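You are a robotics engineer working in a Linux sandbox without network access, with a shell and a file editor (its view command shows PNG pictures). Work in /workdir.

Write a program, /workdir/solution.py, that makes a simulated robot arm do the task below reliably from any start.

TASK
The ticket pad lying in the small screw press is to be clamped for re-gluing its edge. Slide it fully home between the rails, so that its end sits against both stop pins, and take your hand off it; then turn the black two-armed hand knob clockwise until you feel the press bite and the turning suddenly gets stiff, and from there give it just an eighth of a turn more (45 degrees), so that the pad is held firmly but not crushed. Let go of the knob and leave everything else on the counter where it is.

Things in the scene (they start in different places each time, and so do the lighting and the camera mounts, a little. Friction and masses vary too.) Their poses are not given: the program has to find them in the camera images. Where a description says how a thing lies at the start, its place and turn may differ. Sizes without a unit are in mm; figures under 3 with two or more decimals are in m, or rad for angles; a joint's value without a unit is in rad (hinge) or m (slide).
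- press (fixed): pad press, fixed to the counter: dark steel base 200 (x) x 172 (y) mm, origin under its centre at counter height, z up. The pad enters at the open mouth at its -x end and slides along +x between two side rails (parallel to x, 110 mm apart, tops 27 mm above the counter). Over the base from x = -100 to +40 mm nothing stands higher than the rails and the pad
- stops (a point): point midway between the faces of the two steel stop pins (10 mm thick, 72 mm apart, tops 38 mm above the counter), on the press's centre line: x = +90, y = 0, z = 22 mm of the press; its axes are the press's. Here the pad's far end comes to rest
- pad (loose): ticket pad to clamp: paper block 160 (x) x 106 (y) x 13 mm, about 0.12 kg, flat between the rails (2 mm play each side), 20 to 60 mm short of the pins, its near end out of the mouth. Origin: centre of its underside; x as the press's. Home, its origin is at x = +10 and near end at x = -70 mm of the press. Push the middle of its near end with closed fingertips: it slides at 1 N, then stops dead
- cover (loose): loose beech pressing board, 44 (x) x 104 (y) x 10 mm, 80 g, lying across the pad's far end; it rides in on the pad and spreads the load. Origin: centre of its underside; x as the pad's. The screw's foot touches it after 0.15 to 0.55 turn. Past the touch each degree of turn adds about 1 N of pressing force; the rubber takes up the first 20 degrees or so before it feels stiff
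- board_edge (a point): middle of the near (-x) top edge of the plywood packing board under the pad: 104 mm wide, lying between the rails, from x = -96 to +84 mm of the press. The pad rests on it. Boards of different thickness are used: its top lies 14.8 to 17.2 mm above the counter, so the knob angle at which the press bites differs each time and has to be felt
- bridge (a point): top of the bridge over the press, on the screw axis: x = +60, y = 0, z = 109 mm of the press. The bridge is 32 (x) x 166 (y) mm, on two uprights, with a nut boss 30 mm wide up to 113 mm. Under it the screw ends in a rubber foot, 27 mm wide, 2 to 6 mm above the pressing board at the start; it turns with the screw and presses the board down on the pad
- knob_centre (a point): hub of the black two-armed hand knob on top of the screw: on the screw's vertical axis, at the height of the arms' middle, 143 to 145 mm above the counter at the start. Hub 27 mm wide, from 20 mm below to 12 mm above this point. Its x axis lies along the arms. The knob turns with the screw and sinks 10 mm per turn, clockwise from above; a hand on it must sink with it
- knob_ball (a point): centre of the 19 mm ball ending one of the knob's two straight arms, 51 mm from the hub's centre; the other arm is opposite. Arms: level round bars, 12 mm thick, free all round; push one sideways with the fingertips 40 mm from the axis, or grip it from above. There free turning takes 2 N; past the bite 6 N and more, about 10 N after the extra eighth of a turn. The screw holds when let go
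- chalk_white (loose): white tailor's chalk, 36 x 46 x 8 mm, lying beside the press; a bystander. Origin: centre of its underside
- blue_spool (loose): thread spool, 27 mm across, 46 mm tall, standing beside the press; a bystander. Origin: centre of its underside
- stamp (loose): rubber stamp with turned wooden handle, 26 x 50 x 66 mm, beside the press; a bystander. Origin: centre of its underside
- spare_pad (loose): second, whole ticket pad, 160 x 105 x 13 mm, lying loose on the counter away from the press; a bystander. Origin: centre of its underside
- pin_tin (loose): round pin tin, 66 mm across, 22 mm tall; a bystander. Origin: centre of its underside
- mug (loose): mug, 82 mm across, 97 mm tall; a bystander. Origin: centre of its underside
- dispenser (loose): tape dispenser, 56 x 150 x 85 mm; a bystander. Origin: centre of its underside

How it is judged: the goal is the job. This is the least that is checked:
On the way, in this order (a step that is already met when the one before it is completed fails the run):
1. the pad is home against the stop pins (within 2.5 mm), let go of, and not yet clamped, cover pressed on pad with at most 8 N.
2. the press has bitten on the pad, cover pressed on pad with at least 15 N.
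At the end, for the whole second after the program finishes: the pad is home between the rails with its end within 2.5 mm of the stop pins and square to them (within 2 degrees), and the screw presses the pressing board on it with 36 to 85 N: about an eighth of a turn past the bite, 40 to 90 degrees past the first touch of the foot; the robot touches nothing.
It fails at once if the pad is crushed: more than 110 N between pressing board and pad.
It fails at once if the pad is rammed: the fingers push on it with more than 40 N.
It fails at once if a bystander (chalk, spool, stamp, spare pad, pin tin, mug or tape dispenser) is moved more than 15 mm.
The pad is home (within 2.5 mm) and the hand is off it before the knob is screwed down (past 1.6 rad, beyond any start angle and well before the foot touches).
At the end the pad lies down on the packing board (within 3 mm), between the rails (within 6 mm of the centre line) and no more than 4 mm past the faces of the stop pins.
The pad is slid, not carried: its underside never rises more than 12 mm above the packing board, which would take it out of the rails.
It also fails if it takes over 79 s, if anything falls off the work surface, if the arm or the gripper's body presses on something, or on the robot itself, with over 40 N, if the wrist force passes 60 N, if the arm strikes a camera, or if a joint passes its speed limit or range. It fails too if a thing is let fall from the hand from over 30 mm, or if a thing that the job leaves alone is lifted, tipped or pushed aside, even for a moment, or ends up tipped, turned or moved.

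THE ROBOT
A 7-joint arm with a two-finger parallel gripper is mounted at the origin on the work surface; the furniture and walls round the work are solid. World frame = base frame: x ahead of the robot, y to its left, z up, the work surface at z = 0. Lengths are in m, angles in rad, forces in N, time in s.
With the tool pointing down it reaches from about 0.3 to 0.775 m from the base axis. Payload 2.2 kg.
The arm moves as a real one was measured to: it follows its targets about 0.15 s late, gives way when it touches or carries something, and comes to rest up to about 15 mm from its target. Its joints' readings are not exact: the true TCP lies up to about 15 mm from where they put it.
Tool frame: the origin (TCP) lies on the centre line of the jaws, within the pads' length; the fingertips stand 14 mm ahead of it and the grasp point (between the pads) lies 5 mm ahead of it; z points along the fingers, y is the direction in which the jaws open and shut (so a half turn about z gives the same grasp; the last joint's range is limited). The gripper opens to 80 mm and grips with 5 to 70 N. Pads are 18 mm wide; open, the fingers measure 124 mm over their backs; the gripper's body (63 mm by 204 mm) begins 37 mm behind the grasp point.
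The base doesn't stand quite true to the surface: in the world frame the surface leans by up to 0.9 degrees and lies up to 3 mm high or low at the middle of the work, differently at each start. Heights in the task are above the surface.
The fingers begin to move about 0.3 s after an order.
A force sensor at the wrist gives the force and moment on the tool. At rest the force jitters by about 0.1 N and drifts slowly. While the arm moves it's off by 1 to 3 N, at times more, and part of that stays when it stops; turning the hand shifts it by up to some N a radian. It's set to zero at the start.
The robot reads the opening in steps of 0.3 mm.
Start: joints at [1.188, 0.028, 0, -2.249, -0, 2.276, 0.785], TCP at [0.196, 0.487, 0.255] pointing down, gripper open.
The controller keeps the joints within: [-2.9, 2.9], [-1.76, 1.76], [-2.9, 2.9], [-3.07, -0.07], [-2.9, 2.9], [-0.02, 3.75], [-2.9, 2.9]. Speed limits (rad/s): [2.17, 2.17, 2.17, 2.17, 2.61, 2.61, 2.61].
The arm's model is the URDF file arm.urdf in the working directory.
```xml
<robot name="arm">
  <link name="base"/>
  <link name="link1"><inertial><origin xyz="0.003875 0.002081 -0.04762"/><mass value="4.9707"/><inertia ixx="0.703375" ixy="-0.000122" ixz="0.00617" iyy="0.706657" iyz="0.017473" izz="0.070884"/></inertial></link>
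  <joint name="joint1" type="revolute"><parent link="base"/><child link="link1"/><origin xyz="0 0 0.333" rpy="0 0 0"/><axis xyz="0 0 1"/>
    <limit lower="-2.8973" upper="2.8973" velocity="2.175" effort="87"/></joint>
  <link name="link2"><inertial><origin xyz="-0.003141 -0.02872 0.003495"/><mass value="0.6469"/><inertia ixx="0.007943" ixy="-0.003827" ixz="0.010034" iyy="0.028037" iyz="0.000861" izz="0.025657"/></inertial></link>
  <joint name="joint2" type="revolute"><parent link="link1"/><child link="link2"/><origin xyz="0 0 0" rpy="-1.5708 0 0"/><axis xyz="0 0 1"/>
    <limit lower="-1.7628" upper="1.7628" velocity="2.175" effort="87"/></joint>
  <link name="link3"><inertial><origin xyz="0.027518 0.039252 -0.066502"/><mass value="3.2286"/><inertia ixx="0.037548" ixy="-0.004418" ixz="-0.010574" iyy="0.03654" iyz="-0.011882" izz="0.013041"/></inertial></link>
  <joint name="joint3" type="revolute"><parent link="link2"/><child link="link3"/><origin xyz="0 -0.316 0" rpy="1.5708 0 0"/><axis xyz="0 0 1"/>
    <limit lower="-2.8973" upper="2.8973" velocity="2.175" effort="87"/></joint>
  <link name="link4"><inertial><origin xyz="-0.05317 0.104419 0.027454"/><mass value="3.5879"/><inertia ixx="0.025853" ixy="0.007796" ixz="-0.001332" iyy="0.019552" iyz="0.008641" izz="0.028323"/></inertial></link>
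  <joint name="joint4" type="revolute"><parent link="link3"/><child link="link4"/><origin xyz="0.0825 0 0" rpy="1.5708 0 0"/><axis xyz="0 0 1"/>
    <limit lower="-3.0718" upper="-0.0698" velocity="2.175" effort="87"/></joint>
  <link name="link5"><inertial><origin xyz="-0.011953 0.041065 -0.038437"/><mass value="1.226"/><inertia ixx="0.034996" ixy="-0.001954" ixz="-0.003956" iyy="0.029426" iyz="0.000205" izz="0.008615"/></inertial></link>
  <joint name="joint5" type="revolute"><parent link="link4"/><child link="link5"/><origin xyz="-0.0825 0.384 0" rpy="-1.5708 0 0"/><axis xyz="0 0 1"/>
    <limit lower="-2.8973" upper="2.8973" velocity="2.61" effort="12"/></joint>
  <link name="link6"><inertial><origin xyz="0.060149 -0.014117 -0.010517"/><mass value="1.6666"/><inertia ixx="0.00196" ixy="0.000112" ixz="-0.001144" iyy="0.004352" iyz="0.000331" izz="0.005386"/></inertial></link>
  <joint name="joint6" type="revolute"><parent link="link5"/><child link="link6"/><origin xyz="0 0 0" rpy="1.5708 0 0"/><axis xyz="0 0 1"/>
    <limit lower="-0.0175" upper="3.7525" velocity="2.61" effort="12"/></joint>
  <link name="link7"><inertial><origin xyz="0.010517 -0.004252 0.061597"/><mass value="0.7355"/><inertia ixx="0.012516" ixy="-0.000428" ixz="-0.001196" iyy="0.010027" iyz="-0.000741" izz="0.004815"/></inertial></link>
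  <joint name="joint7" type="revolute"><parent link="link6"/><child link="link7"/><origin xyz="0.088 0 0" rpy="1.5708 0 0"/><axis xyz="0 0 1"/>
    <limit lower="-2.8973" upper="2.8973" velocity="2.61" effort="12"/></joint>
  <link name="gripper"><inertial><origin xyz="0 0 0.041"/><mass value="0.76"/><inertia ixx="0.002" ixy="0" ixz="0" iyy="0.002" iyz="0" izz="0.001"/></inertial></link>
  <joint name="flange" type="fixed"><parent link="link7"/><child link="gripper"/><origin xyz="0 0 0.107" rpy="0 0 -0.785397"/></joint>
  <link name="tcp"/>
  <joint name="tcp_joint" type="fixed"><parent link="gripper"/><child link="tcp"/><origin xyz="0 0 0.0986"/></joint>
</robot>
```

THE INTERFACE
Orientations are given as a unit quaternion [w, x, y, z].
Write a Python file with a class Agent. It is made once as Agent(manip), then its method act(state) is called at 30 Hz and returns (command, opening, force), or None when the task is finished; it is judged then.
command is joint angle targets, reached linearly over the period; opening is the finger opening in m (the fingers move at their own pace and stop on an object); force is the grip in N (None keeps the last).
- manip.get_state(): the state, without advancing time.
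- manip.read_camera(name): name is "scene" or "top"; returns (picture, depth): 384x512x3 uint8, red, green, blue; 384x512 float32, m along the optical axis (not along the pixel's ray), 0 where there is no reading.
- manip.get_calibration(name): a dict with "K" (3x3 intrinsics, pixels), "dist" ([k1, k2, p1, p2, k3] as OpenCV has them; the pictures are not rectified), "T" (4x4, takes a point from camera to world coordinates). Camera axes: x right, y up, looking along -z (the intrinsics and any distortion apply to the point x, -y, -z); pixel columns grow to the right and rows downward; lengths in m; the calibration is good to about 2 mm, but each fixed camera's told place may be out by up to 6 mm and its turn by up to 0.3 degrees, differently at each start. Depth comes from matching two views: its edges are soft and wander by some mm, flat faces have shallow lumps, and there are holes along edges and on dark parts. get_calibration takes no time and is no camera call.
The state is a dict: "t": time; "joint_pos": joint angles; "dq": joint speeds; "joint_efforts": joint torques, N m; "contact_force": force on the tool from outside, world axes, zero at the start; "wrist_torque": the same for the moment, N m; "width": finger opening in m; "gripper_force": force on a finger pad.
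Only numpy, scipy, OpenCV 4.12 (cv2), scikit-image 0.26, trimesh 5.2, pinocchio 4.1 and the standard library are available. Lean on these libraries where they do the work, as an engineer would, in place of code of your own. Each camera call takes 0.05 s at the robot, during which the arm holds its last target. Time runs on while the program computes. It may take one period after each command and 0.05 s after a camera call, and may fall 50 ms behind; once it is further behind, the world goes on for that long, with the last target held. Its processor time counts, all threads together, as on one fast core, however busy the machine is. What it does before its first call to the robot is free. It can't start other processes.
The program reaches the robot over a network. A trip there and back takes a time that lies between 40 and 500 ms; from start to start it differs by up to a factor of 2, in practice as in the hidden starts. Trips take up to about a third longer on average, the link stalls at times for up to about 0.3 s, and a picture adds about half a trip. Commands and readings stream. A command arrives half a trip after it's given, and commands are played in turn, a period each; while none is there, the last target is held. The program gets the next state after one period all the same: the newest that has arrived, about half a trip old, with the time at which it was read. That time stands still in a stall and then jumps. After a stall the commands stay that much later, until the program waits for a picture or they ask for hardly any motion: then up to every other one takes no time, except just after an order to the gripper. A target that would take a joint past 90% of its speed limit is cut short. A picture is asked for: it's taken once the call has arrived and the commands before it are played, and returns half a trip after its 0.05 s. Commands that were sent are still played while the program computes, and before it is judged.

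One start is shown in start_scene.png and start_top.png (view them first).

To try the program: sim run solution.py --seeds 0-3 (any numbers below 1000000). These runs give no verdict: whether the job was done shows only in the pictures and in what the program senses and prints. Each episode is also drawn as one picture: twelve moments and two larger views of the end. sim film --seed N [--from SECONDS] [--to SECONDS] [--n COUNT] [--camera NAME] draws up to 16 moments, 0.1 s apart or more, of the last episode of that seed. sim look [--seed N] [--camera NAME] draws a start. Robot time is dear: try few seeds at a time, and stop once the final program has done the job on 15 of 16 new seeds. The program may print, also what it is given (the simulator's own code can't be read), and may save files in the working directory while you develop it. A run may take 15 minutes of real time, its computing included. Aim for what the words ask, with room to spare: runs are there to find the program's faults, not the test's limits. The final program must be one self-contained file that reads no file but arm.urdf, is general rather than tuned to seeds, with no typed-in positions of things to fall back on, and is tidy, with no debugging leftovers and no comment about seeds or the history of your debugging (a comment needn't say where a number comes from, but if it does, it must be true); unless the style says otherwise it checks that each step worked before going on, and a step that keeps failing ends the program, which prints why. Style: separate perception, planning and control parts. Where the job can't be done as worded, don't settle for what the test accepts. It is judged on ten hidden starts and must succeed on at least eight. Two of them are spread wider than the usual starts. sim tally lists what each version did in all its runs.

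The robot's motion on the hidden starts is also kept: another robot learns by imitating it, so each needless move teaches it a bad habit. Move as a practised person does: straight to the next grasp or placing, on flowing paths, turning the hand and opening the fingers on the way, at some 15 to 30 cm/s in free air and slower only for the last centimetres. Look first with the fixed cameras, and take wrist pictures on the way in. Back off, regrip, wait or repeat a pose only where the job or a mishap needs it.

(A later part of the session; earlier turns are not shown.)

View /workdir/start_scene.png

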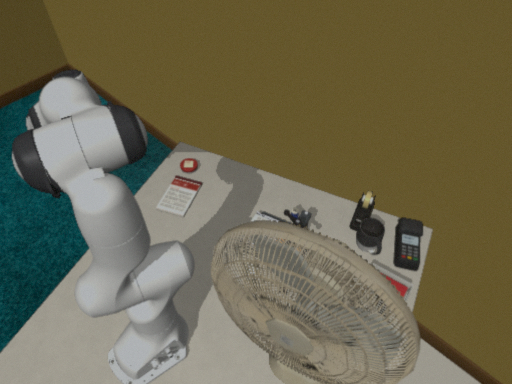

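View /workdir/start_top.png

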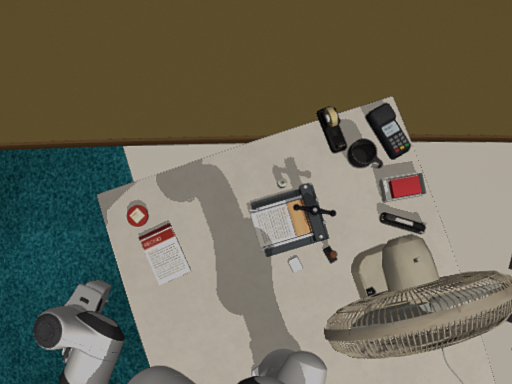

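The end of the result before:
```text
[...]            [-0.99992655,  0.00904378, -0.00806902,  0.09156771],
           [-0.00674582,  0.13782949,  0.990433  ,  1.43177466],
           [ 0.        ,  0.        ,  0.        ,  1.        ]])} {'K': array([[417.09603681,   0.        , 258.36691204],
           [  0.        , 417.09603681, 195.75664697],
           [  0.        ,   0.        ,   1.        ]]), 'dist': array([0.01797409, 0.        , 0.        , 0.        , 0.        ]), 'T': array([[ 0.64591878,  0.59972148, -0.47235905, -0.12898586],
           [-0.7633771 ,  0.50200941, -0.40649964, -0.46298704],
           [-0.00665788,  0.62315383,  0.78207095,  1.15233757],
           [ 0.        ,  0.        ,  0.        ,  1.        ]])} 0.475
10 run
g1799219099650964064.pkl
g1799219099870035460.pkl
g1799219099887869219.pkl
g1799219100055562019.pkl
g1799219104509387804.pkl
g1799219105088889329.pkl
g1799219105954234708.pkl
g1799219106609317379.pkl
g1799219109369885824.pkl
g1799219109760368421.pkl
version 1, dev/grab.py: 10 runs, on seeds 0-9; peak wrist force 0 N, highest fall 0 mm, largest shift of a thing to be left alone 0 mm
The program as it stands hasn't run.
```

```bash
cd /workdir/data; i=0; for p in 099887869219:0 099650964064:1 099870035460:2 100055562019:3 104509387804:4 105088889329:5 105954234708:6 106609317379:7 109369885824:8 109760368421:9; do mv g1799219${p%:*}.pkl s${p#*:}.pkl; done; cd ..
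cat > dev/viz.py <<'E'
import pickle,numpy as np,cv2
def cloud(dep,cal):
    v,u=np.mgrid[:384,:512]
    n=cv2.undistortPoints(np.stack([u,v],-1).reshape(-1,1,2).astype(np.float64),cal['K'],cal['dist']).reshape(384,512,2)
    P=np.stack([n[...,0]*dep,-n[...,1]*dep,-dep],-1)
    return P@cal['T'][:3,:3].T+cal['T'][:3,3]
rows=[]
for s in range(10):
    d=pickle.load(open(f'data/s{s}.pkl','rb'))
    im,dep=d['top'][0]; P=cloud(dep,d['top_cal'])
    m=(P[...,2]>0.08)&(P[...,2]<0.17)&(dep>0)&(P[...,0]>.35)&(P[...,0]<.75)&(P[...,1]>-.15)&(P[...,1]<.3)
    v,u=np.nonzero(m); cv,cu=int(np.median(v)),int(np.median(u))-20
    print(s,np.median(P[m],0))
    sl=np.s_[cv-55:cv+55,cu-60:cu+60]
    z=cv2.applyColorMap(np.clip((P[...,2]+.01)/.18*255,0,255).astype(np.uint8),cv2.COLORMAP_TURBO); z[dep==0]=0
    rows.append(np.hstack([cv2.resize(a[sl],None,fx=4,fy=4,interpolation=cv2.INTER_NEAREST) for a in (im[...,::-1],z)]))
cv2.imwrite('m.png',np.vstack([np.hstack(rows[i:i+2]) for i in (0,2,4)]))
cv2.imwrite('m2.png',np.vstack([np.hstack(rows[i:i+2]) for i in (6,8)]))
E
python dev/viz.py
```

View /workdir/m.png

View /workdir/m2.png

```text
0 [ 0.55400841 -0.05790868  0.11769963]
1 [0.43464655 0.06912516 0.10787137]
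2 [ 0.48580424 -0.03731639  0.11107866]
3 [ 0.43870645 -0.0207303   0.11108761]
4 [ 0.54971775 -0.08876704  0.10059382]
5 [ 0.51099605 -0.06658     0.10153897]
6 [ 0.50522458 -0.05169078  0.11897012]
7 [ 0.56206037 -0.04949724  0.11102431]
8 [ 0.47137468 -0.06750953  0.11416212]
9 [0.47448921 0.04617772 0.10790422]
```

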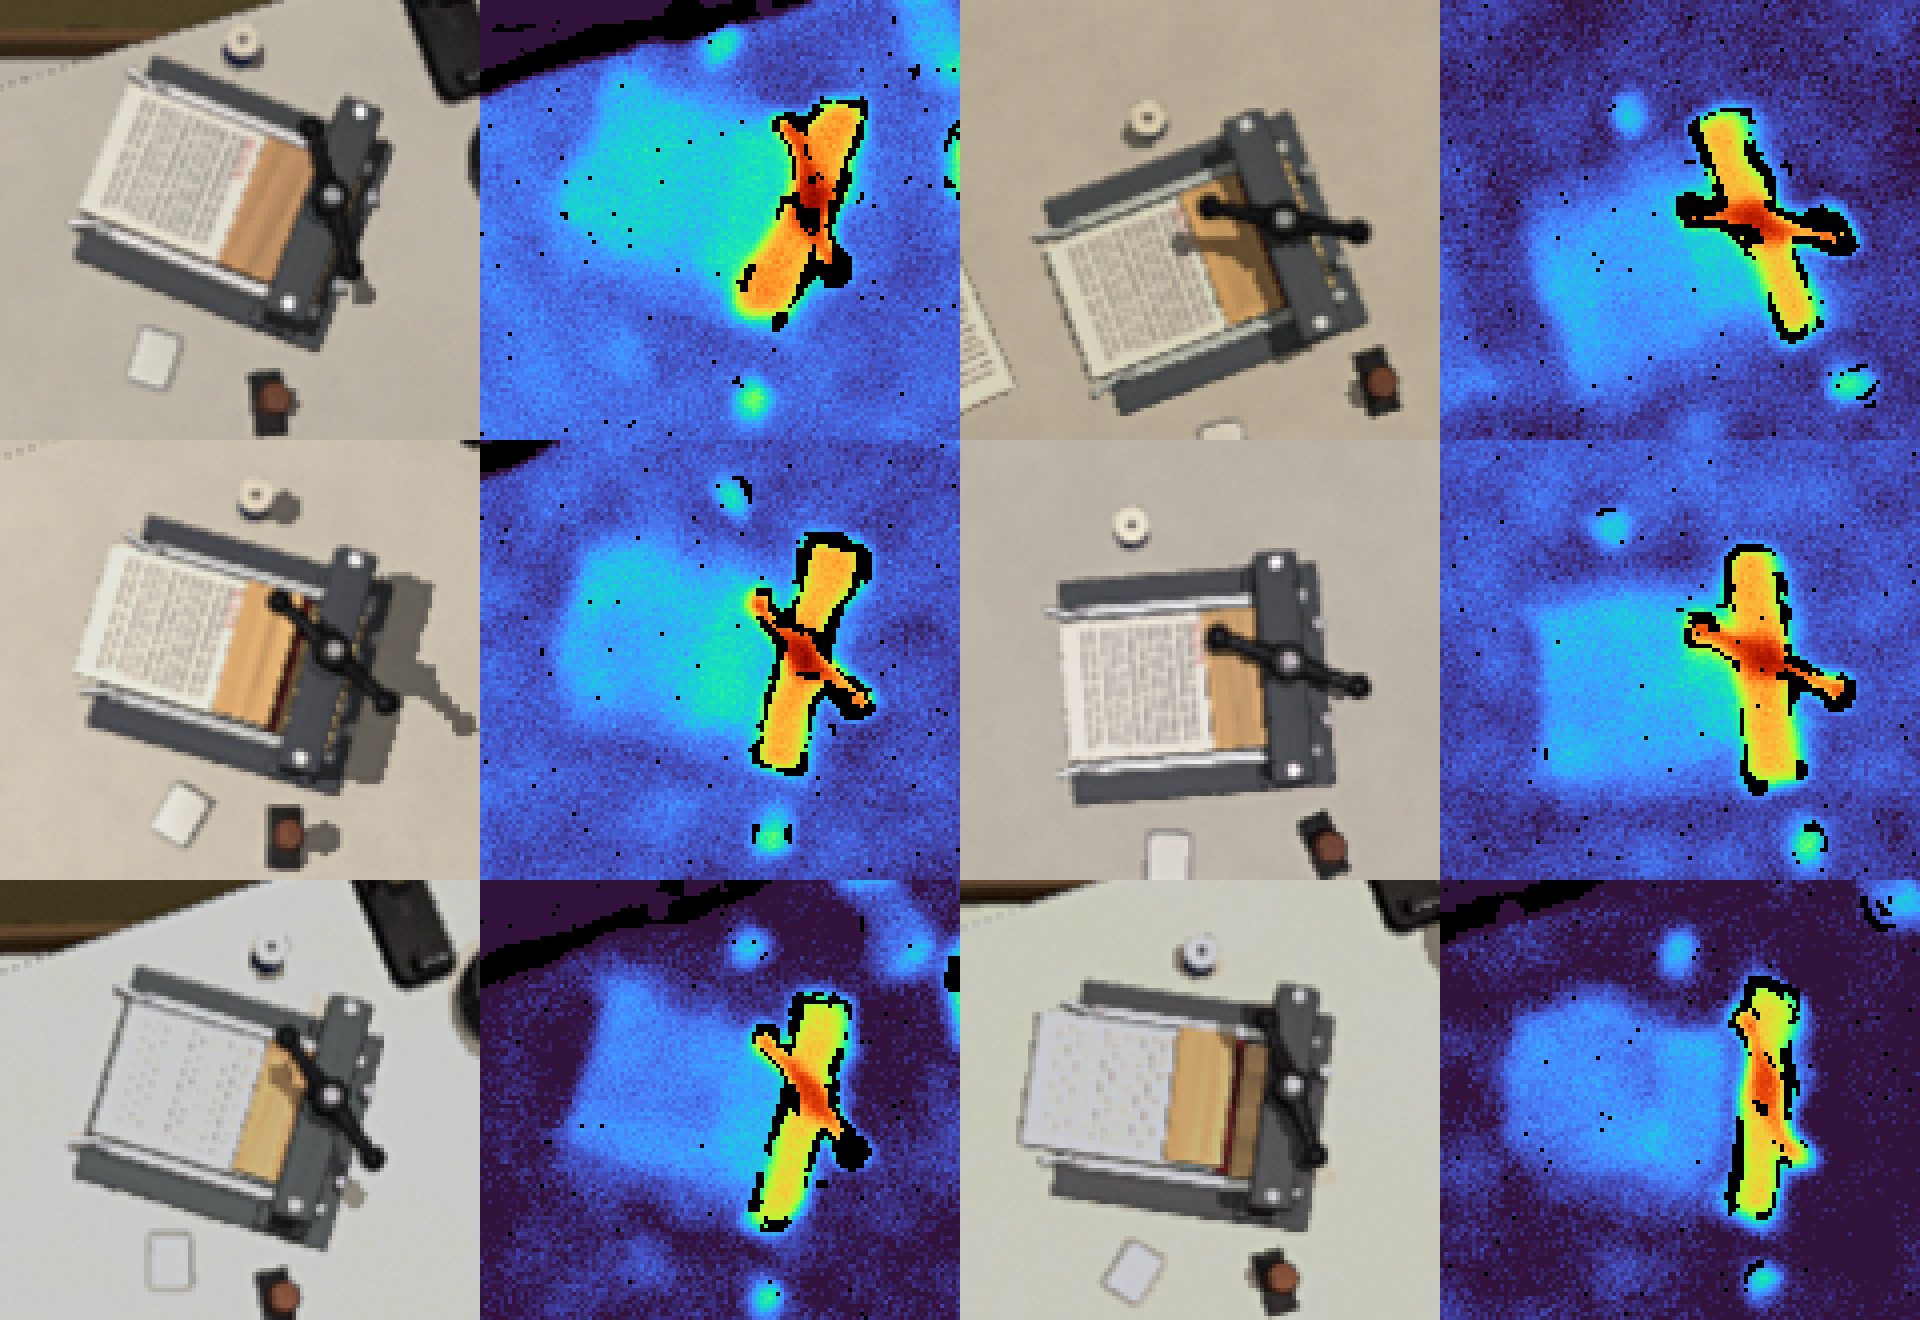

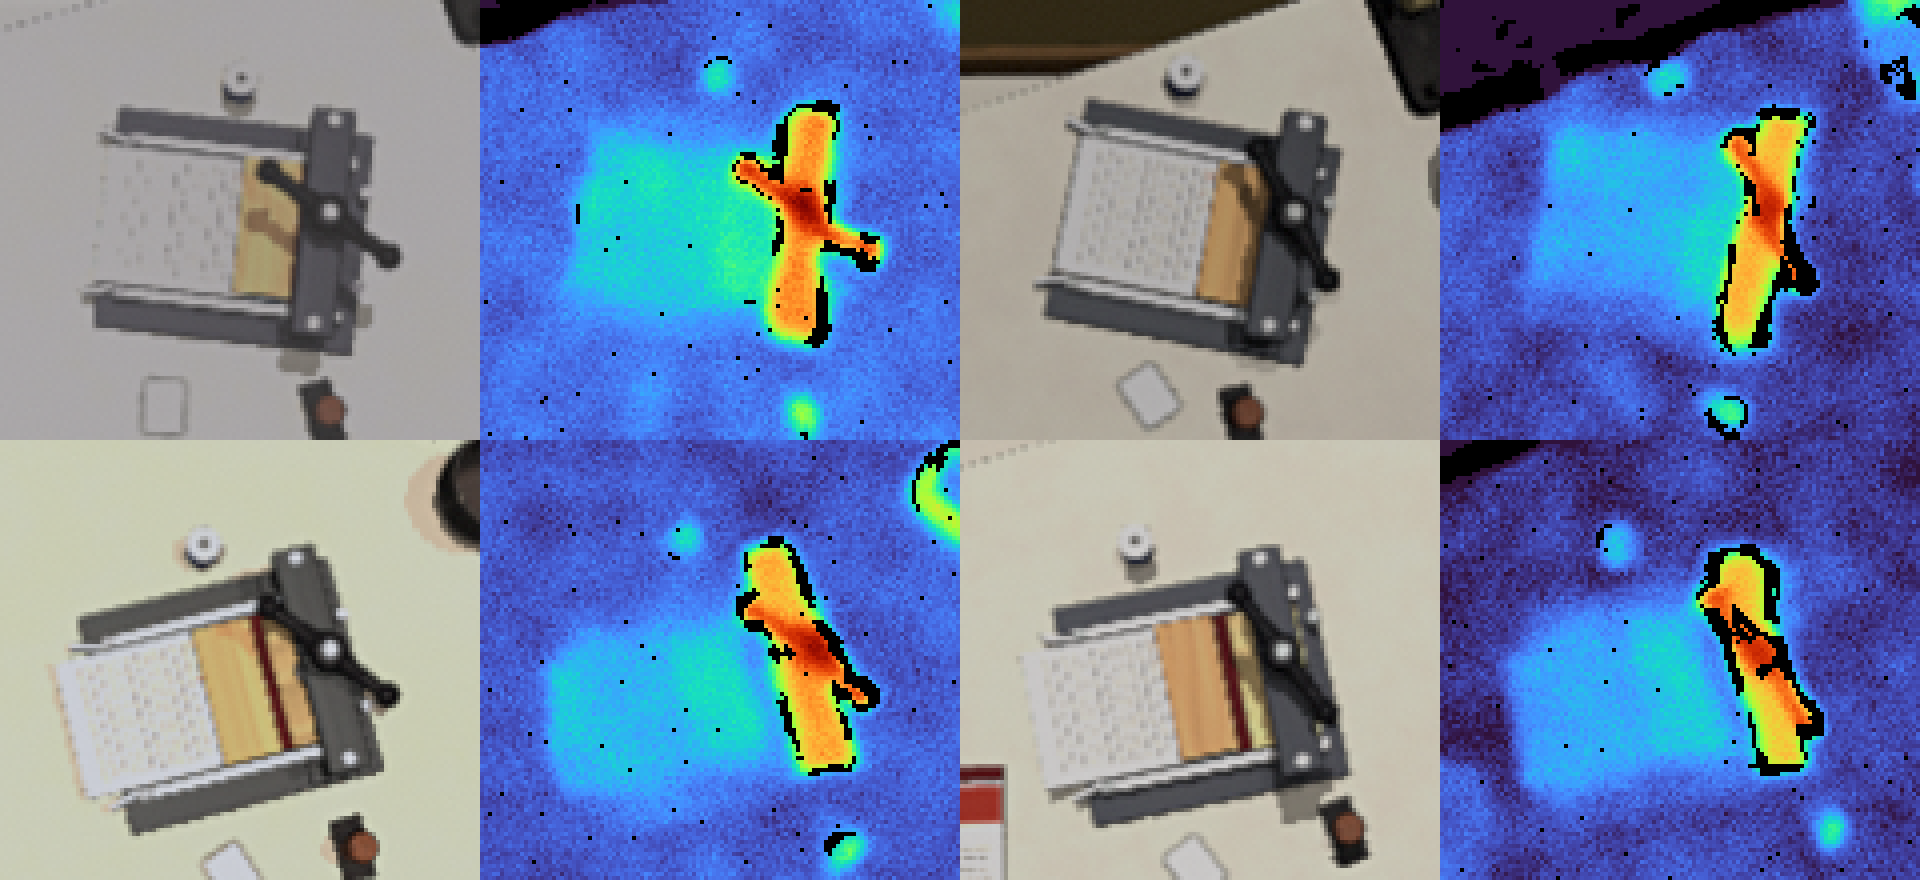

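```bash
cd /workdir; cat > dev/perc.py <<'E'
import cv2, numpy as np
from scipy import ndimage, optimize

def rot_z(a):
    c, s = np.cos(a), np.sin(a)
    return np.array([[c, -s, 0], [s, c, 0], [0, 0, 1.0]])

class View:
    def __init__(self, picture, depth, cal):
        self.rgb = picture.astype(np.float32)
        self.depth = depth
        self.K, self.dist, self.T = (np.asarray(cal[k], float) for k in ("K", "dist", "T"))
    def cloud(self):
        v, u = np.nonzero(self.depth > 0)
        n = cv2.undistortPoints(np.c_[u, v].astype(float)[:, None], self.K, self.dist)[:, 0]
        p = np.c_[n[:, 0], -n[:, 1], -np.ones(len(n))] * self.depth[v, u, None]
        return p @ self.T[:3, :3].T + self.T[:3, 3]
    def pixels(self, pts):
        p = (pts - self.T[:3, 3]) @ self.T[:3, :3] * [1, -1, -1]
        n = p[..., :2] / p[..., 2:]
        k1,k2,p1,p2,k3=self.dist
        r2=(n**2).sum(-1,keepdims=True)
        return n*(1+k1*r2)*self.K[0,0]+self.K[:2,2]
    def colours(self, pts):
        uv = self.pixels(pts).astype(np.float32)
        return cv2.remap(self.rgb, uv[..., 0], uv[..., 1], cv2.INTER_CUBIC)

def heights(view):
    p = view.cloud()
    p = p[(p[:,0]>.15)&(p[:,0]<.9)&(abs(p[:,1])<.5)&(p[:,2]>-.05)]
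    A = np.c_[p[:, :2], np.ones(len(p))]
    plane = np.array([0,0,np.median(p[:,2])])
    for tol in (.02,.01,.006):
        m = abs(p[:,2]-A@plane)<tol
        plane = np.linalg.lstsq(A[m], p[m,2], rcond=None)[0]
    p[:,2]-=A@plane
    return p,plane
def coarse(view):
    p,plane=heights(view)
    cell=.004; o=np.array([.15,-.5])
    ij=((p[:,:2]-o)/cell).astype(int)
    H=np.full(ij.max(0)+1,-1,np.float32)
    np.maximum.at(H,tuple(ij.T),p[:,2])
    H=H[tuple(ndimage.distance_transform_edt(H<-.5,return_distances=False,return_indices=True))]
    H=np.clip(H,0,.15)
    n=42
    g=np.stack(np.mgrid[-n:n+1,-n:n+1],-1)*cell
    best=[]
    for yaw in np.radians(np.arange(0,360,5)):
        x,y=np.moveaxis(g@rot_z(yaw)[:2,:2],-1,0); x=x+.06
        t=np.zeros(x.shape,np.float32)
        t[(abs(x)<.1)&(abs(y)<.086)]=.012
        t[(x>-.11)&(x<.05)&(abs(y)<.058)]=.03
        t[(abs(x-.06)<.016)&(abs(y)<.083)]=.109
        r=np.hypot(x-.06,y)
        t[r<.014]=.15
        m=(x>-.1)&(x<.12)&(abs(y)<.105)&~((r<.062)&(t<.1))
        s=cv2.matchTemplate(H,t,cv2.TM_SQDIFF,mask=m.astype(np.float32))/m.sum()
        k=np.unravel_index(s.argmin(),s.shape)
        best.append((np.sqrt(s[k]),yaw,*(o+(np.array(k)+n+.5)*cell)))
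    best.sort()
    return best,plane
if __name__=='__main__':
    import pickle,time
    out=[]
    for s in range(10):
        d=pickle.load(open(f'data/s{s}.pkl','rb'))
        v=View(*d['top'][0],d['top_cal'])
        t=time.process_time(); b,pl=coarse(v); t=time.process_time()-t
        other=[c for c in b if abs((c[1]-b[0][1]+np.pi)%(2*np.pi)-np.pi)>.5][0]
        print(s,np.round(b[0],4),np.round(other,4),pl.round(4),pl@[b[0][2],b[0][3],1],round(t,2))
        _,yaw,cx,cy=b[0]
        y,x=np.mgrid[.11:-.11:-.0005,-.22:.08:.0005]
        out.append([v.colours(np.stack([x,y,0*x+z],-1)@rot_z(yaw).T+[cx,cy,0])[...,::-1] for z in (.029,.109)])
    for k in (0,1):
        cv2.imwrite(f'm{k}.png',np.vstack([np.hstack([o[k] for o in out[i:i+3]]) for i in (0,3,6)]))
E
python dev/perc.py
```

View /workdir/m1.png

```text
0 [ 0.0152  4.2761  0.568  -0.062 ] [ 0.0254  1.1345  0.568  -0.062 ] [0.0054 0.0104 0.0101] 0.012491702118407817 0.56
1 [0.0133 5.0615 0.436  0.07  ] [0.0216 1.9199 0.436  0.07  ] [-0.011   0.0044  0.0044] -9.583999356427807e-05 0.54
2 [ 0.0161  4.4506  0.5    -0.042 ] [ 0.0233  1.309   0.5    -0.042 ] [0.0061 0.012  0.0036] 0.006166580465796679 0.53
3 [ 0.0126  4.7997  0.444  -0.022 ] [ 0.0212  1.6581  0.444  -0.022 ] [ 0.0144 -0.0022  0.0012] 0.007611524042973748 0.55
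4 [ 0.0139  4.4506  0.556  -0.094 ] [ 0.0238  1.309   0.556  -0.094 ] [-0.0063 -0.0043 -0.0026] -0.005737655714681286 0.54
5 [ 0.0147  4.6251  0.52   -0.07  ] [ 0.0234  1.4835  0.52   -0.07  ] [ 0.0018  0.0128 -0.0079] -0.00788683886138253 0.54
6 [ 0.0132  4.7124  0.512  -0.054 ] [ 0.0222  1.4835  0.512  -0.054 ] [-0.0037 -0.0007  0.0157] 0.013811561171687066 0.56
7 [ 0.0148  4.5379  0.572  -0.054 ] [ 0.0241  1.3963  0.576  -0.054 ] [ 0.0152  0.0119 -0.0039] 0.004155133639819468 0.54
8 [ 0.0133  4.9742  0.48   -0.07  ] [ 0.0238  1.8326  0.48   -0.07  ] [-0.002  -0.0014  0.0099] 0.009039064583579753 0.54
9 [0.0135 4.9742 0.488  0.046 ] [0.0217 1.8326 0.488  0.046 ] [-0.0095 -0.0042  0.0063] 0.0014997763268869676 0.54
[ WARN:0@3.173] global loadsave.cpp:1063 imwrite_ Unsupported depth image for selected encoder is fallbacked to CV_8U.
```

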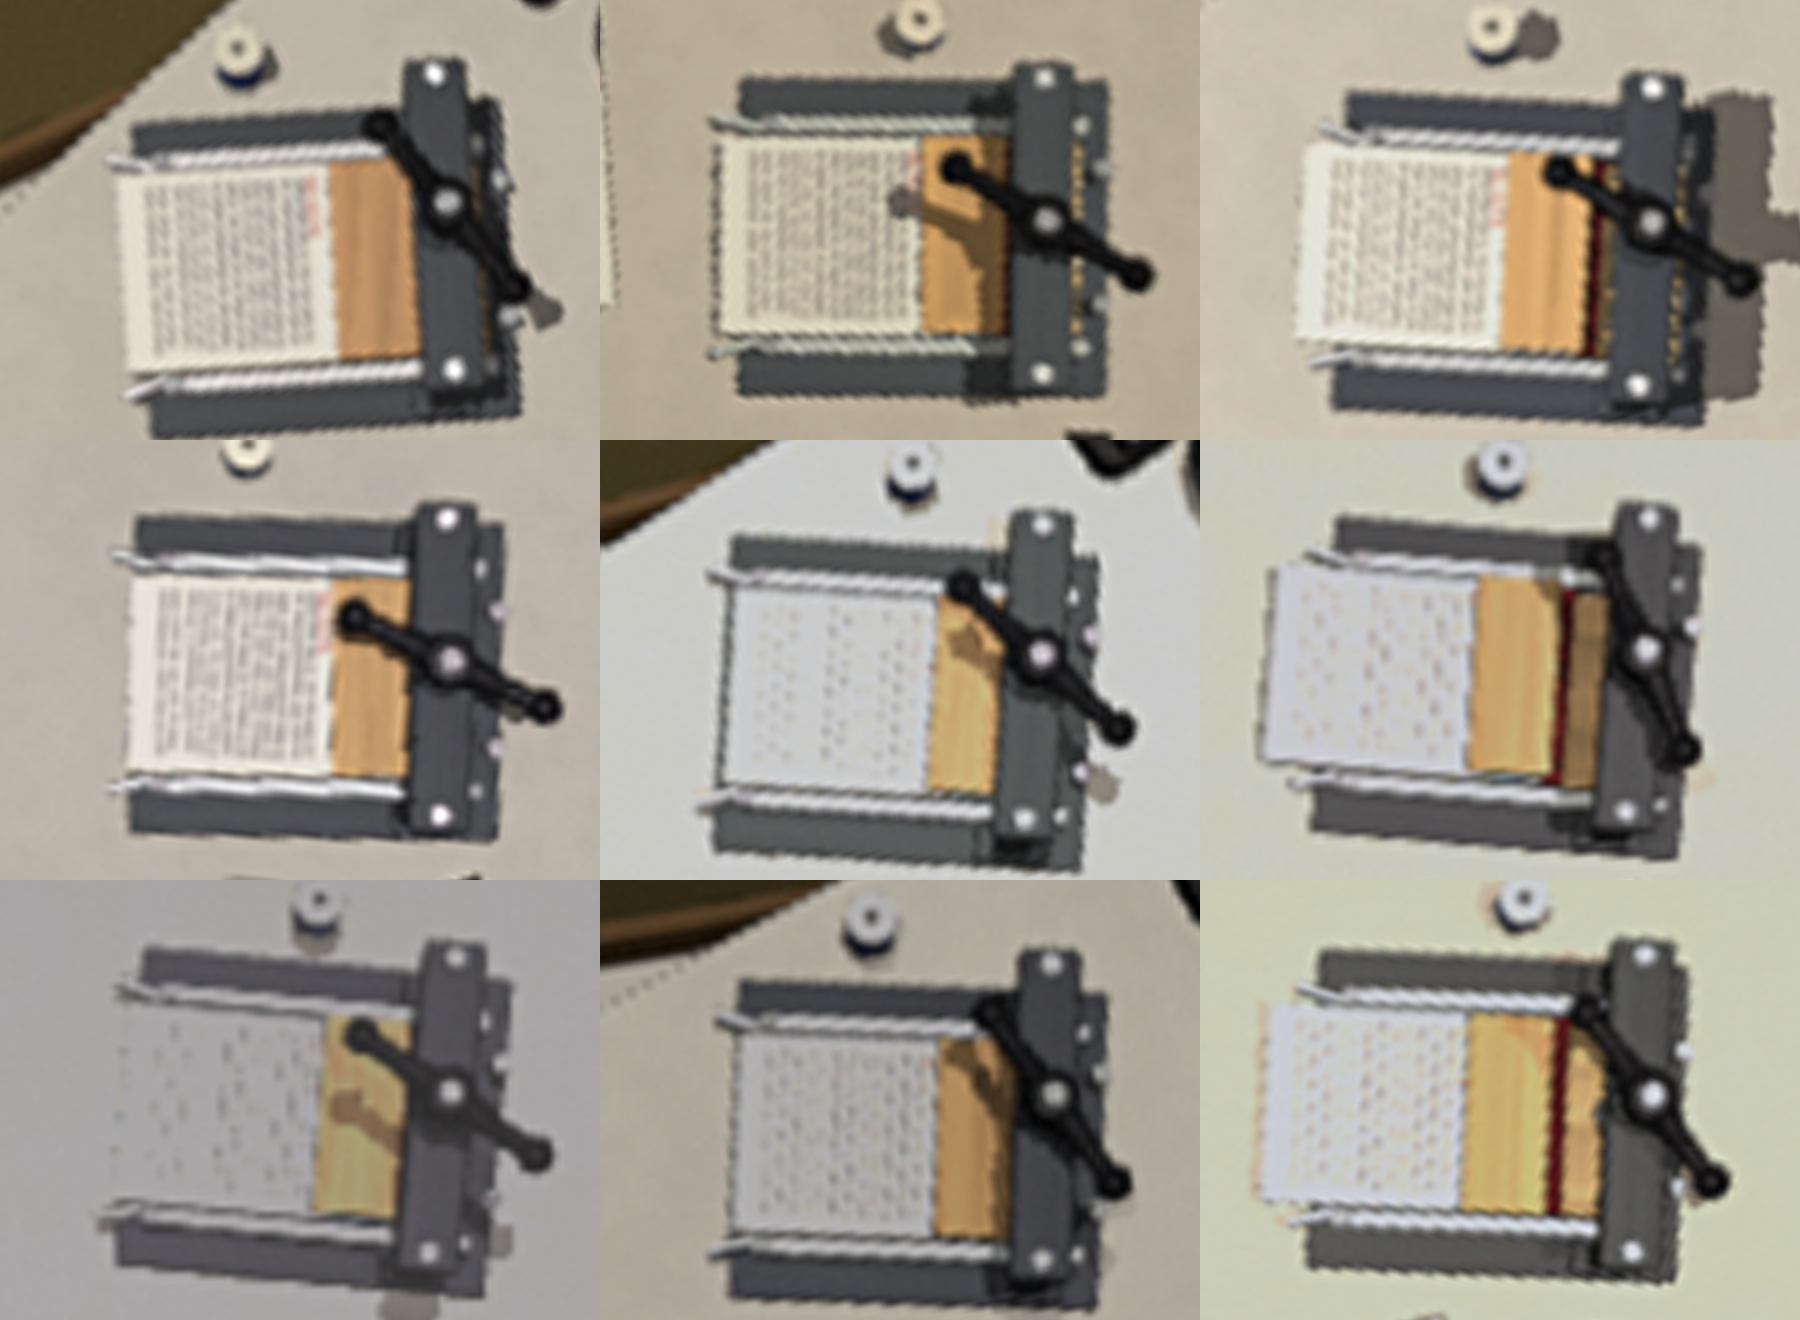

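```bash
cd /workdir; cat > dev/base.py <<'E'
"""Clamp a ticket pad in a screw press: slide it home, then turn the knob by feel."""
from collections import deque
from dataclasses import dataclass

import cv2
import numpy as np
import pinocchio as pin
from scipy import ndimage, optimize

DT = 1 / 30

# The press, in a frame on the screw's axis at counter height, x towards the stop pins (m).
BRIDGE_TOP = 0.109
BOLTS = np.array([[0, 0.074, 0.111], [0, -0.074, 0.111]])   # bright heads on the bridge
HUB_CAP = np.array([0, 0, 0.156])
KNOB_HEIGHT = 0.144
PAD_TOP = 0.029
COVER_TOP = 0.039
PAD_END_HOME = -0.130
COVER_EDGE_HOME = -0.022


class Failure(Exception):
    """A step of the job could not be done."""


def rot_z(angle):
    return pin.rpy.rpyToMatrix(0.0, 0.0, float(angle))


# ---------------------------------------------------------------- perception

@dataclass
class Press:
    """Pose of the press: the foot of the screw's axis and the direction the pad slides in."""
    origin: np.ndarray
    yaw: float

    def to_world(self, points):
        return np.asarray(points, float) @ rot_z(self.yaw).T + self.origin

    def to_local(self, points):
        return (np.asarray(points, float) - self.origin) @ rot_z(self.yaw)


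class View:
    """One picture of a calibrated camera."""

    def __init__(self, picture, depth, calibration):
        self.rgb = picture.astype(np.float32)
        self.depth = depth
        self.K, self.dist, self.T = (np.asarray(calibration[k], float) for k in ("K", "dist", "T"))

    def cloud(self):
        v, u = np.nonzero(self.depth > 0)
        ray = cv2.undistortPoints(np.c_[u, v].astype(float)[:, None], self.K, self.dist)[:, 0]
        points = np.c_[ray[:, 0], -ray[:, 1], -np.ones(len(ray))] * self.depth[v, u, None]
        return points @ self.T[:3, :3].T + self.T[:3, 3]

    def sample(self, image, points):
        """Values of a one-channel image where the given world points appear."""
        local = (points.reshape(-1, 3) - self.T[:3, 3]) @ self.T[:3, :3] * [1, -1, -1]
        uv = cv2.projectPoints(local, np.zeros(3), np.zeros(3), self.K, self.dist)[0][:, 0]
        values = ndimage.map_coordinates(image, uv.T[::-1], order=1, mode="nearest")
        return values.reshape(points.shape[:-1])

    def grey(self):
        return self.rgb.mean(axis=2)


def grid(xs, ys, z):
    x, y = np.meshgrid(xs, ys, indexing="ij")
    return np.stack([x, y, np.full_like(x, z)], axis=-1)


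def height_map(view, corner, size, cell):
    """Heights above the counter on a grid of the ground plane."""
    points = view.cloud()
    inside = np.all((points[:, :2] > corner) & (points[:, :2] < corner + size), axis=1)
    points = points[inside & (points[:, 2] > -0.05)]
    basis = np.c_[points[:, :2], np.ones(len(points))]
    plane = np.array([0, 0, np.median(points[:, 2])])
    for tolerance in (0.02, 0.01, 0.006):
        flat = np.abs(points[:, 2] - basis @ plane) < tolerance
        plane = np.linalg.lstsq(basis[flat], points[flat, 2], rcond=None)[0]
    heights = np.full(np.ceil(size / cell).astype(int), -1, np.float32)
    cells = ((points[:, :2] - corner) / cell).astype(int)
    np.maximum.at(heights, tuple(cells.T), (points[:, 2] - basis @ plane).astype(np.float32))
    nearest = ndimage.distance_transform_edt(heights == -1, return_distances=False, return_indices=True)
    return np.clip(heights[tuple(nearest)], 0, 0.15)


def match_press_shape(view):
    """Rough pose of the press, from matching its shape to the heights within the arm's reach."""
    corner, size, cell, half = np.array([0.1, -0.55]), np.array([0.85, 1.1]), 0.006, 28
    heights = height_map(view, corner, size, cell)
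    offsets = cell * np.arange(-half, half + 1)
    matches = []
    for yaw in np.radians(np.arange(0, 360, 8)):
        x, y, _ = np.moveaxis(grid(offsets, offsets, 0) @ rot_z(yaw), -1, 0)
        shape = np.zeros(x.shape, np.float32)
        shape[(np.abs(x + 0.06) < 0.1) & (np.abs(y) < 0.086)] = 0.012
        shape[(x < 0) & (np.abs(y) < 0.058)] = PAD_TOP
        shape[(np.abs(x) < 0.016) & (np.abs(y) < 0.083)] = BRIDGE_TOP
        shape[np.hypot(x, y) < 0.014] = 0.15
        swept_by_knob = (np.hypot(x, y) < 0.062) & (shape < BRIDGE_TOP - 0.01)
        mask = (x > -0.16) & (x < 0.06) & (np.abs(y) < 0.105) & ~swept_by_knob
        cost = cv2.matchTemplate(heights, shape, cv2.TM_SQDIFF, mask=mask.astype(np.float32))
        best = np.unravel_index(cost.argmin(), cost.shape)
        matches.append((cost[best] / mask.sum(), yaw, best))
    cost, yaw, best = min(matches)
    if cost > 0.025 ** 2:
        raise Failure("nothing in the picture has the shape of the press")
    return Press(np.r_[corner + cell * (np.array(best) + half + 0.5), 0], yaw)


def find_press(view):
    """Pose of the press, refined on its three bright spots: two bolt heads and the hub's cap."""
    rough = match_press_shape(view)
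    grey = view.grey()
    smooth = cv2.GaussianBlur(grey, (0, 0), 0.9)
    disc = cv2.getStructuringElement(cv2.MORPH_ELLIPSE, (7, 7))
    spots = cv2.GaussianBlur(cv2.morphologyEx(smooth, cv2.MORPH_TOPHAT, disc), (0, 0), 0.8)
    marks = np.vstack([BOLTS, HUB_CAP])

    def brightness(shifts):
        """Spot strength at the marks for rows of (dx, dy, arc the bolts are turned by)."""
        turn = shifts[:, 2:] / BOLTS[0, 1]
        moved = marks + np.stack([shifts[:, :1] - np.sin(turn) * marks[:, 1],
                                  shifts[:, 1:2] + (np.cos(turn) - 1) * marks[:, 1],
                                  np.zeros((len(shifts), 3))], axis=-1)
        return view.sample(spots, rough.to_world(moved))

    shift = np.zeros(3)
    for span in (0.018, 0.0024):
        steps = np.linspace(-span, span, 17)
        trials = shift + np.stack(np.meshgrid(steps, steps, steps), axis=-1).reshape(-1, 3)
        strength = brightness(trials)
        best = np.sqrt(np.maximum(strength, 0)).sum(axis=1).argmax()
        shift = trials[best]
    if strength[best].min() < 5:
        raise Failure("the bolts and hub of the press are not where its shape puts them")
    return Press(rough.to_world([shift[0], shift[1], 0]), rough.yaw + shift[2] / BOLTS[0, 1])


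def find_knob_yaw(view, press):
    """World direction of the knob's arms (modulo a half turn): the darkest line through the hub."""
    angles = np.radians(np.arange(180))
    radii = np.r_[np.linspace(-0.056, -0.02, 13), np.linspace(0.02, 0.056, 13)]
    points = np.stack([np.outer(np.cos(angles), radii), np.outer(np.sin(angles), radii),
                       np.full((len(angles), len(radii)), KNOB_HEIGHT)], axis=-1)
    shade = np.log(view.sample(view.grey(), press.origin + points) + 5).mean(axis=1)
    return angles[ndimage.gaussian_filter1d(shade, 3, mode="wrap").argmin()]


def find_pad_gap(view, press):
    """How far the pad is short of the pins, from the edge between white paper and beech cover."""
    red, _, blue = np.moveaxis(view.rgb, 2, 0)
    woodiness = (red - blue) / (red + blue + 20)
    xs = np.arange(-0.12, -0.015, 0.0005)
    strip = view.sample(woodiness, press.to_world(grid(xs, np.linspace(-0.045, 0.045, 31), COVER_TOP)))
    profile = np.percentile(strip, 70, axis=1)
    paper, wood = np.median(profile[:30]), profile.max()
    if wood - paper < 0.08:
        raise Failure("the pressing board is not to be seen on the pad")
    return COVER_EDGE_HOME - xs[np.argmax(profile > (paper + wood) / 2)]


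# ---------------------------------------------------------------- planning

class Kinematics:
    """The arm with its tool pointing down; a pose is (x, y, z of the fingertips, yaw)."""
    FINGERTIP = np.array([0, 0, 0.014])
    DOWN = np.diag([1.0, -1.0, -1.0])
    MOVING = [0, 1, 3, 4, 5, 6]     # the elbow stays in the arm's vertical plane

    def __init__(self):
        self.model = pin.buildModelFromUrdf("arm.urdf")
        tcp = self.model.frames[self.model.getFrameId("tcp")]
        self.tip = self.model.addFrame(pin.Frame(
            "tip", tcp.parentJoint, tcp.placement * pin.SE3(np.eye(3), self.FINGERTIP), pin.FrameType.OP_FRAME))
        self.data = self.model.createData()

    def placement(self, q):
        pin.framesForwardKinematics(self.model, self.data, q)
        return self.data.oMf[self.tip]

    def pose(self, q):
        tip = self.placement(q)
        nominal = q[0] + q[2] - q[6] + np.pi / 4
        yaw = np.arctan2(tip.rotation[1, 0], tip.rotation[0, 0])
        return np.r_[tip.translation, nominal + (yaw - nominal + np.pi) % (2 * np.pi) - np.pi]

    def joints(self, pose, seed):
        q = seed.copy()
        rotation = rot_z(pose[3]) @ self.DOWN
        for _ in range(20):
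            tip = self.placement(q)
            error = np.r_[pose[:3] - tip.translation, pin.log3(rotation @ tip.rotation.T)]
            if np.linalg.norm(error) < 1e-6:
                return q
            jacobian = pin.computeFrameJacobian(self.model, self.data, q, self.tip, pin.LOCAL_WORLD_ALIGNED)
            q[self.MOVING] += np.linalg.solve(jacobian[:, self.MOVING], error)
        raise Failure("the press is out of the arm's reach")
E
cat > dev/tp.py <<'E'
import sys; sys.path.insert(0,'dev')
from base import *
import pickle,time
out=[]
for s in range(10):
    d=pickle.load(open(f'data/s{s}.pkl','rb'))
    for k in range(3):
        v=View(*d['top'][k],d['top_cal'])
        t=time.process_time(); p=find_press(v); a=find_knob_yaw(v,p); g=find_pad_gap(v,p); t=time.process_time()-t
        print(s,p.origin.round(4),np.degrees([p.yaw,a,(p.yaw-a)%np.pi]).round(1),round(g,4),round(t,2))
    G=grid(np.arange(-.22,.08,.0005),np.arange(.11,-.11,-.0005),.039).transpose(1,0,2)
    im=np.stack([v.sample(v.rgb[...,c],p.to_world(G)) for c in (2,1,0)],-1).astype(np.uint8).copy()
    for x in (COVER_EDGE_HOME-g,PAD_END_HOME-g): 
        u=int((x+.22)/.0005); cv2.line(im,(u,100),(u,200),(0,255,0))
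    out.append(im)
cv2.imwrite('m.png',np.vstack([np.hstack(out[i:i+3]) for i in (0,3,6)]))
E
python dev/tp.py
```

View /workdir/m.png

```text
0 [ 0.5671 -0.0643  0.    ] [248.9  15.   53.9] 0.0345 0.48
0 [ 0.5671 -0.0643  0.    ] [248.9  15.   53.9] 0.0345 0.48
0 [ 0.5671 -0.0643  0.    ] [248.9  15.   53.9] 0.035 0.47
1 [0.4344 0.0671 0.    ] [289.7  79.   30.7] 0.04 0.52
1 [0.4346 0.0671 0.    ] [289.7  79.   30.7] 0.0405 0.45
1 [0.4343 0.0672 0.    ] [289.7  79.   30.7] 0.04 0.45
2 [ 0.491  -0.0428  0.    ] [252.5  43.   29.5] 0.0485 0.51
2 [ 0.491  -0.0425  0.    ] [252.7  43.   29.7] 0.048 0.45
2 [ 0.491  -0.0425  0.    ] [252.7  43.   29.7] 0.048 0.45
3 [ 0.4408 -0.0241  0.    ] [273.5  70.   23.5] 0.0305 0.52
3 [ 0.4409 -0.024   0.    ] [273.5  70.   23.5] 0.0305 0.45
3 [ 0.4408 -0.0241  0.    ] [273.5  70.   23.5] 0.0305 0.46
4 [ 0.5511 -0.0882  0.    ] [251.6  32.   39.6] 0.023 0.51
4 [ 0.5511 -0.0882  0.    ] [251.6  32.   39.6] 0.023 0.45
4 [ 0.5511 -0.0882  0.    ] [251.6  32.   39.6] 0.023 0.45
5 [ 0.5169 -0.0683  0.    ] [261.2  13.   68.2] 0.0575 0.49
5 [ 0.5167 -0.0681  0.    ] [261.2  13.   68.2] 0.0575 0.46
5 [ 0.5169 -0.0683  0.    ] [261.2  13.   68.2] 0.0575 0.45
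6 [ 0.51   -0.0546  0.    ] [265.2  55.   30.2] 0.036 0.5
6 [ 0.51   -0.0546  0.    ] [265.2  55.   30.2] 0.036 0.46
6 [ 0.51   -0.0546  0.    ] [265.2  55.   30.2] 0.036 0.45
7 [ 0.5649 -0.0561  0.    ] [258.2  23.   55.2] 0.031 0.53
7 [ 0.565  -0.0562  0.    ] [258.4  23.   55.4] 0.031 0.46
7 [ 0.565  -0.0562  0.    ] [258.4  23.   55.4] 0.031 0.47
8 [ 0.478  -0.0692  0.    ] [282.8  49.   53.8] 0.056 0.51
8 [ 0.4779 -0.0691  0.    ] [283.  49.  54.] 0.056 0.46
8 [ 0.4779 -0.0691  0.    ] [283.  50.  53.] 0.056 0.45
9 [0.4814 0.0461 0.    ] [282.4  34.   68.4] 0.06 0.51
9 [0.4813 0.046  0.    ] [282.3  34.   68.3] 0.06 0.47
9 [0.4813 0.046  0.    ] [282.3  34.   68.3] 0.06 0.46
```

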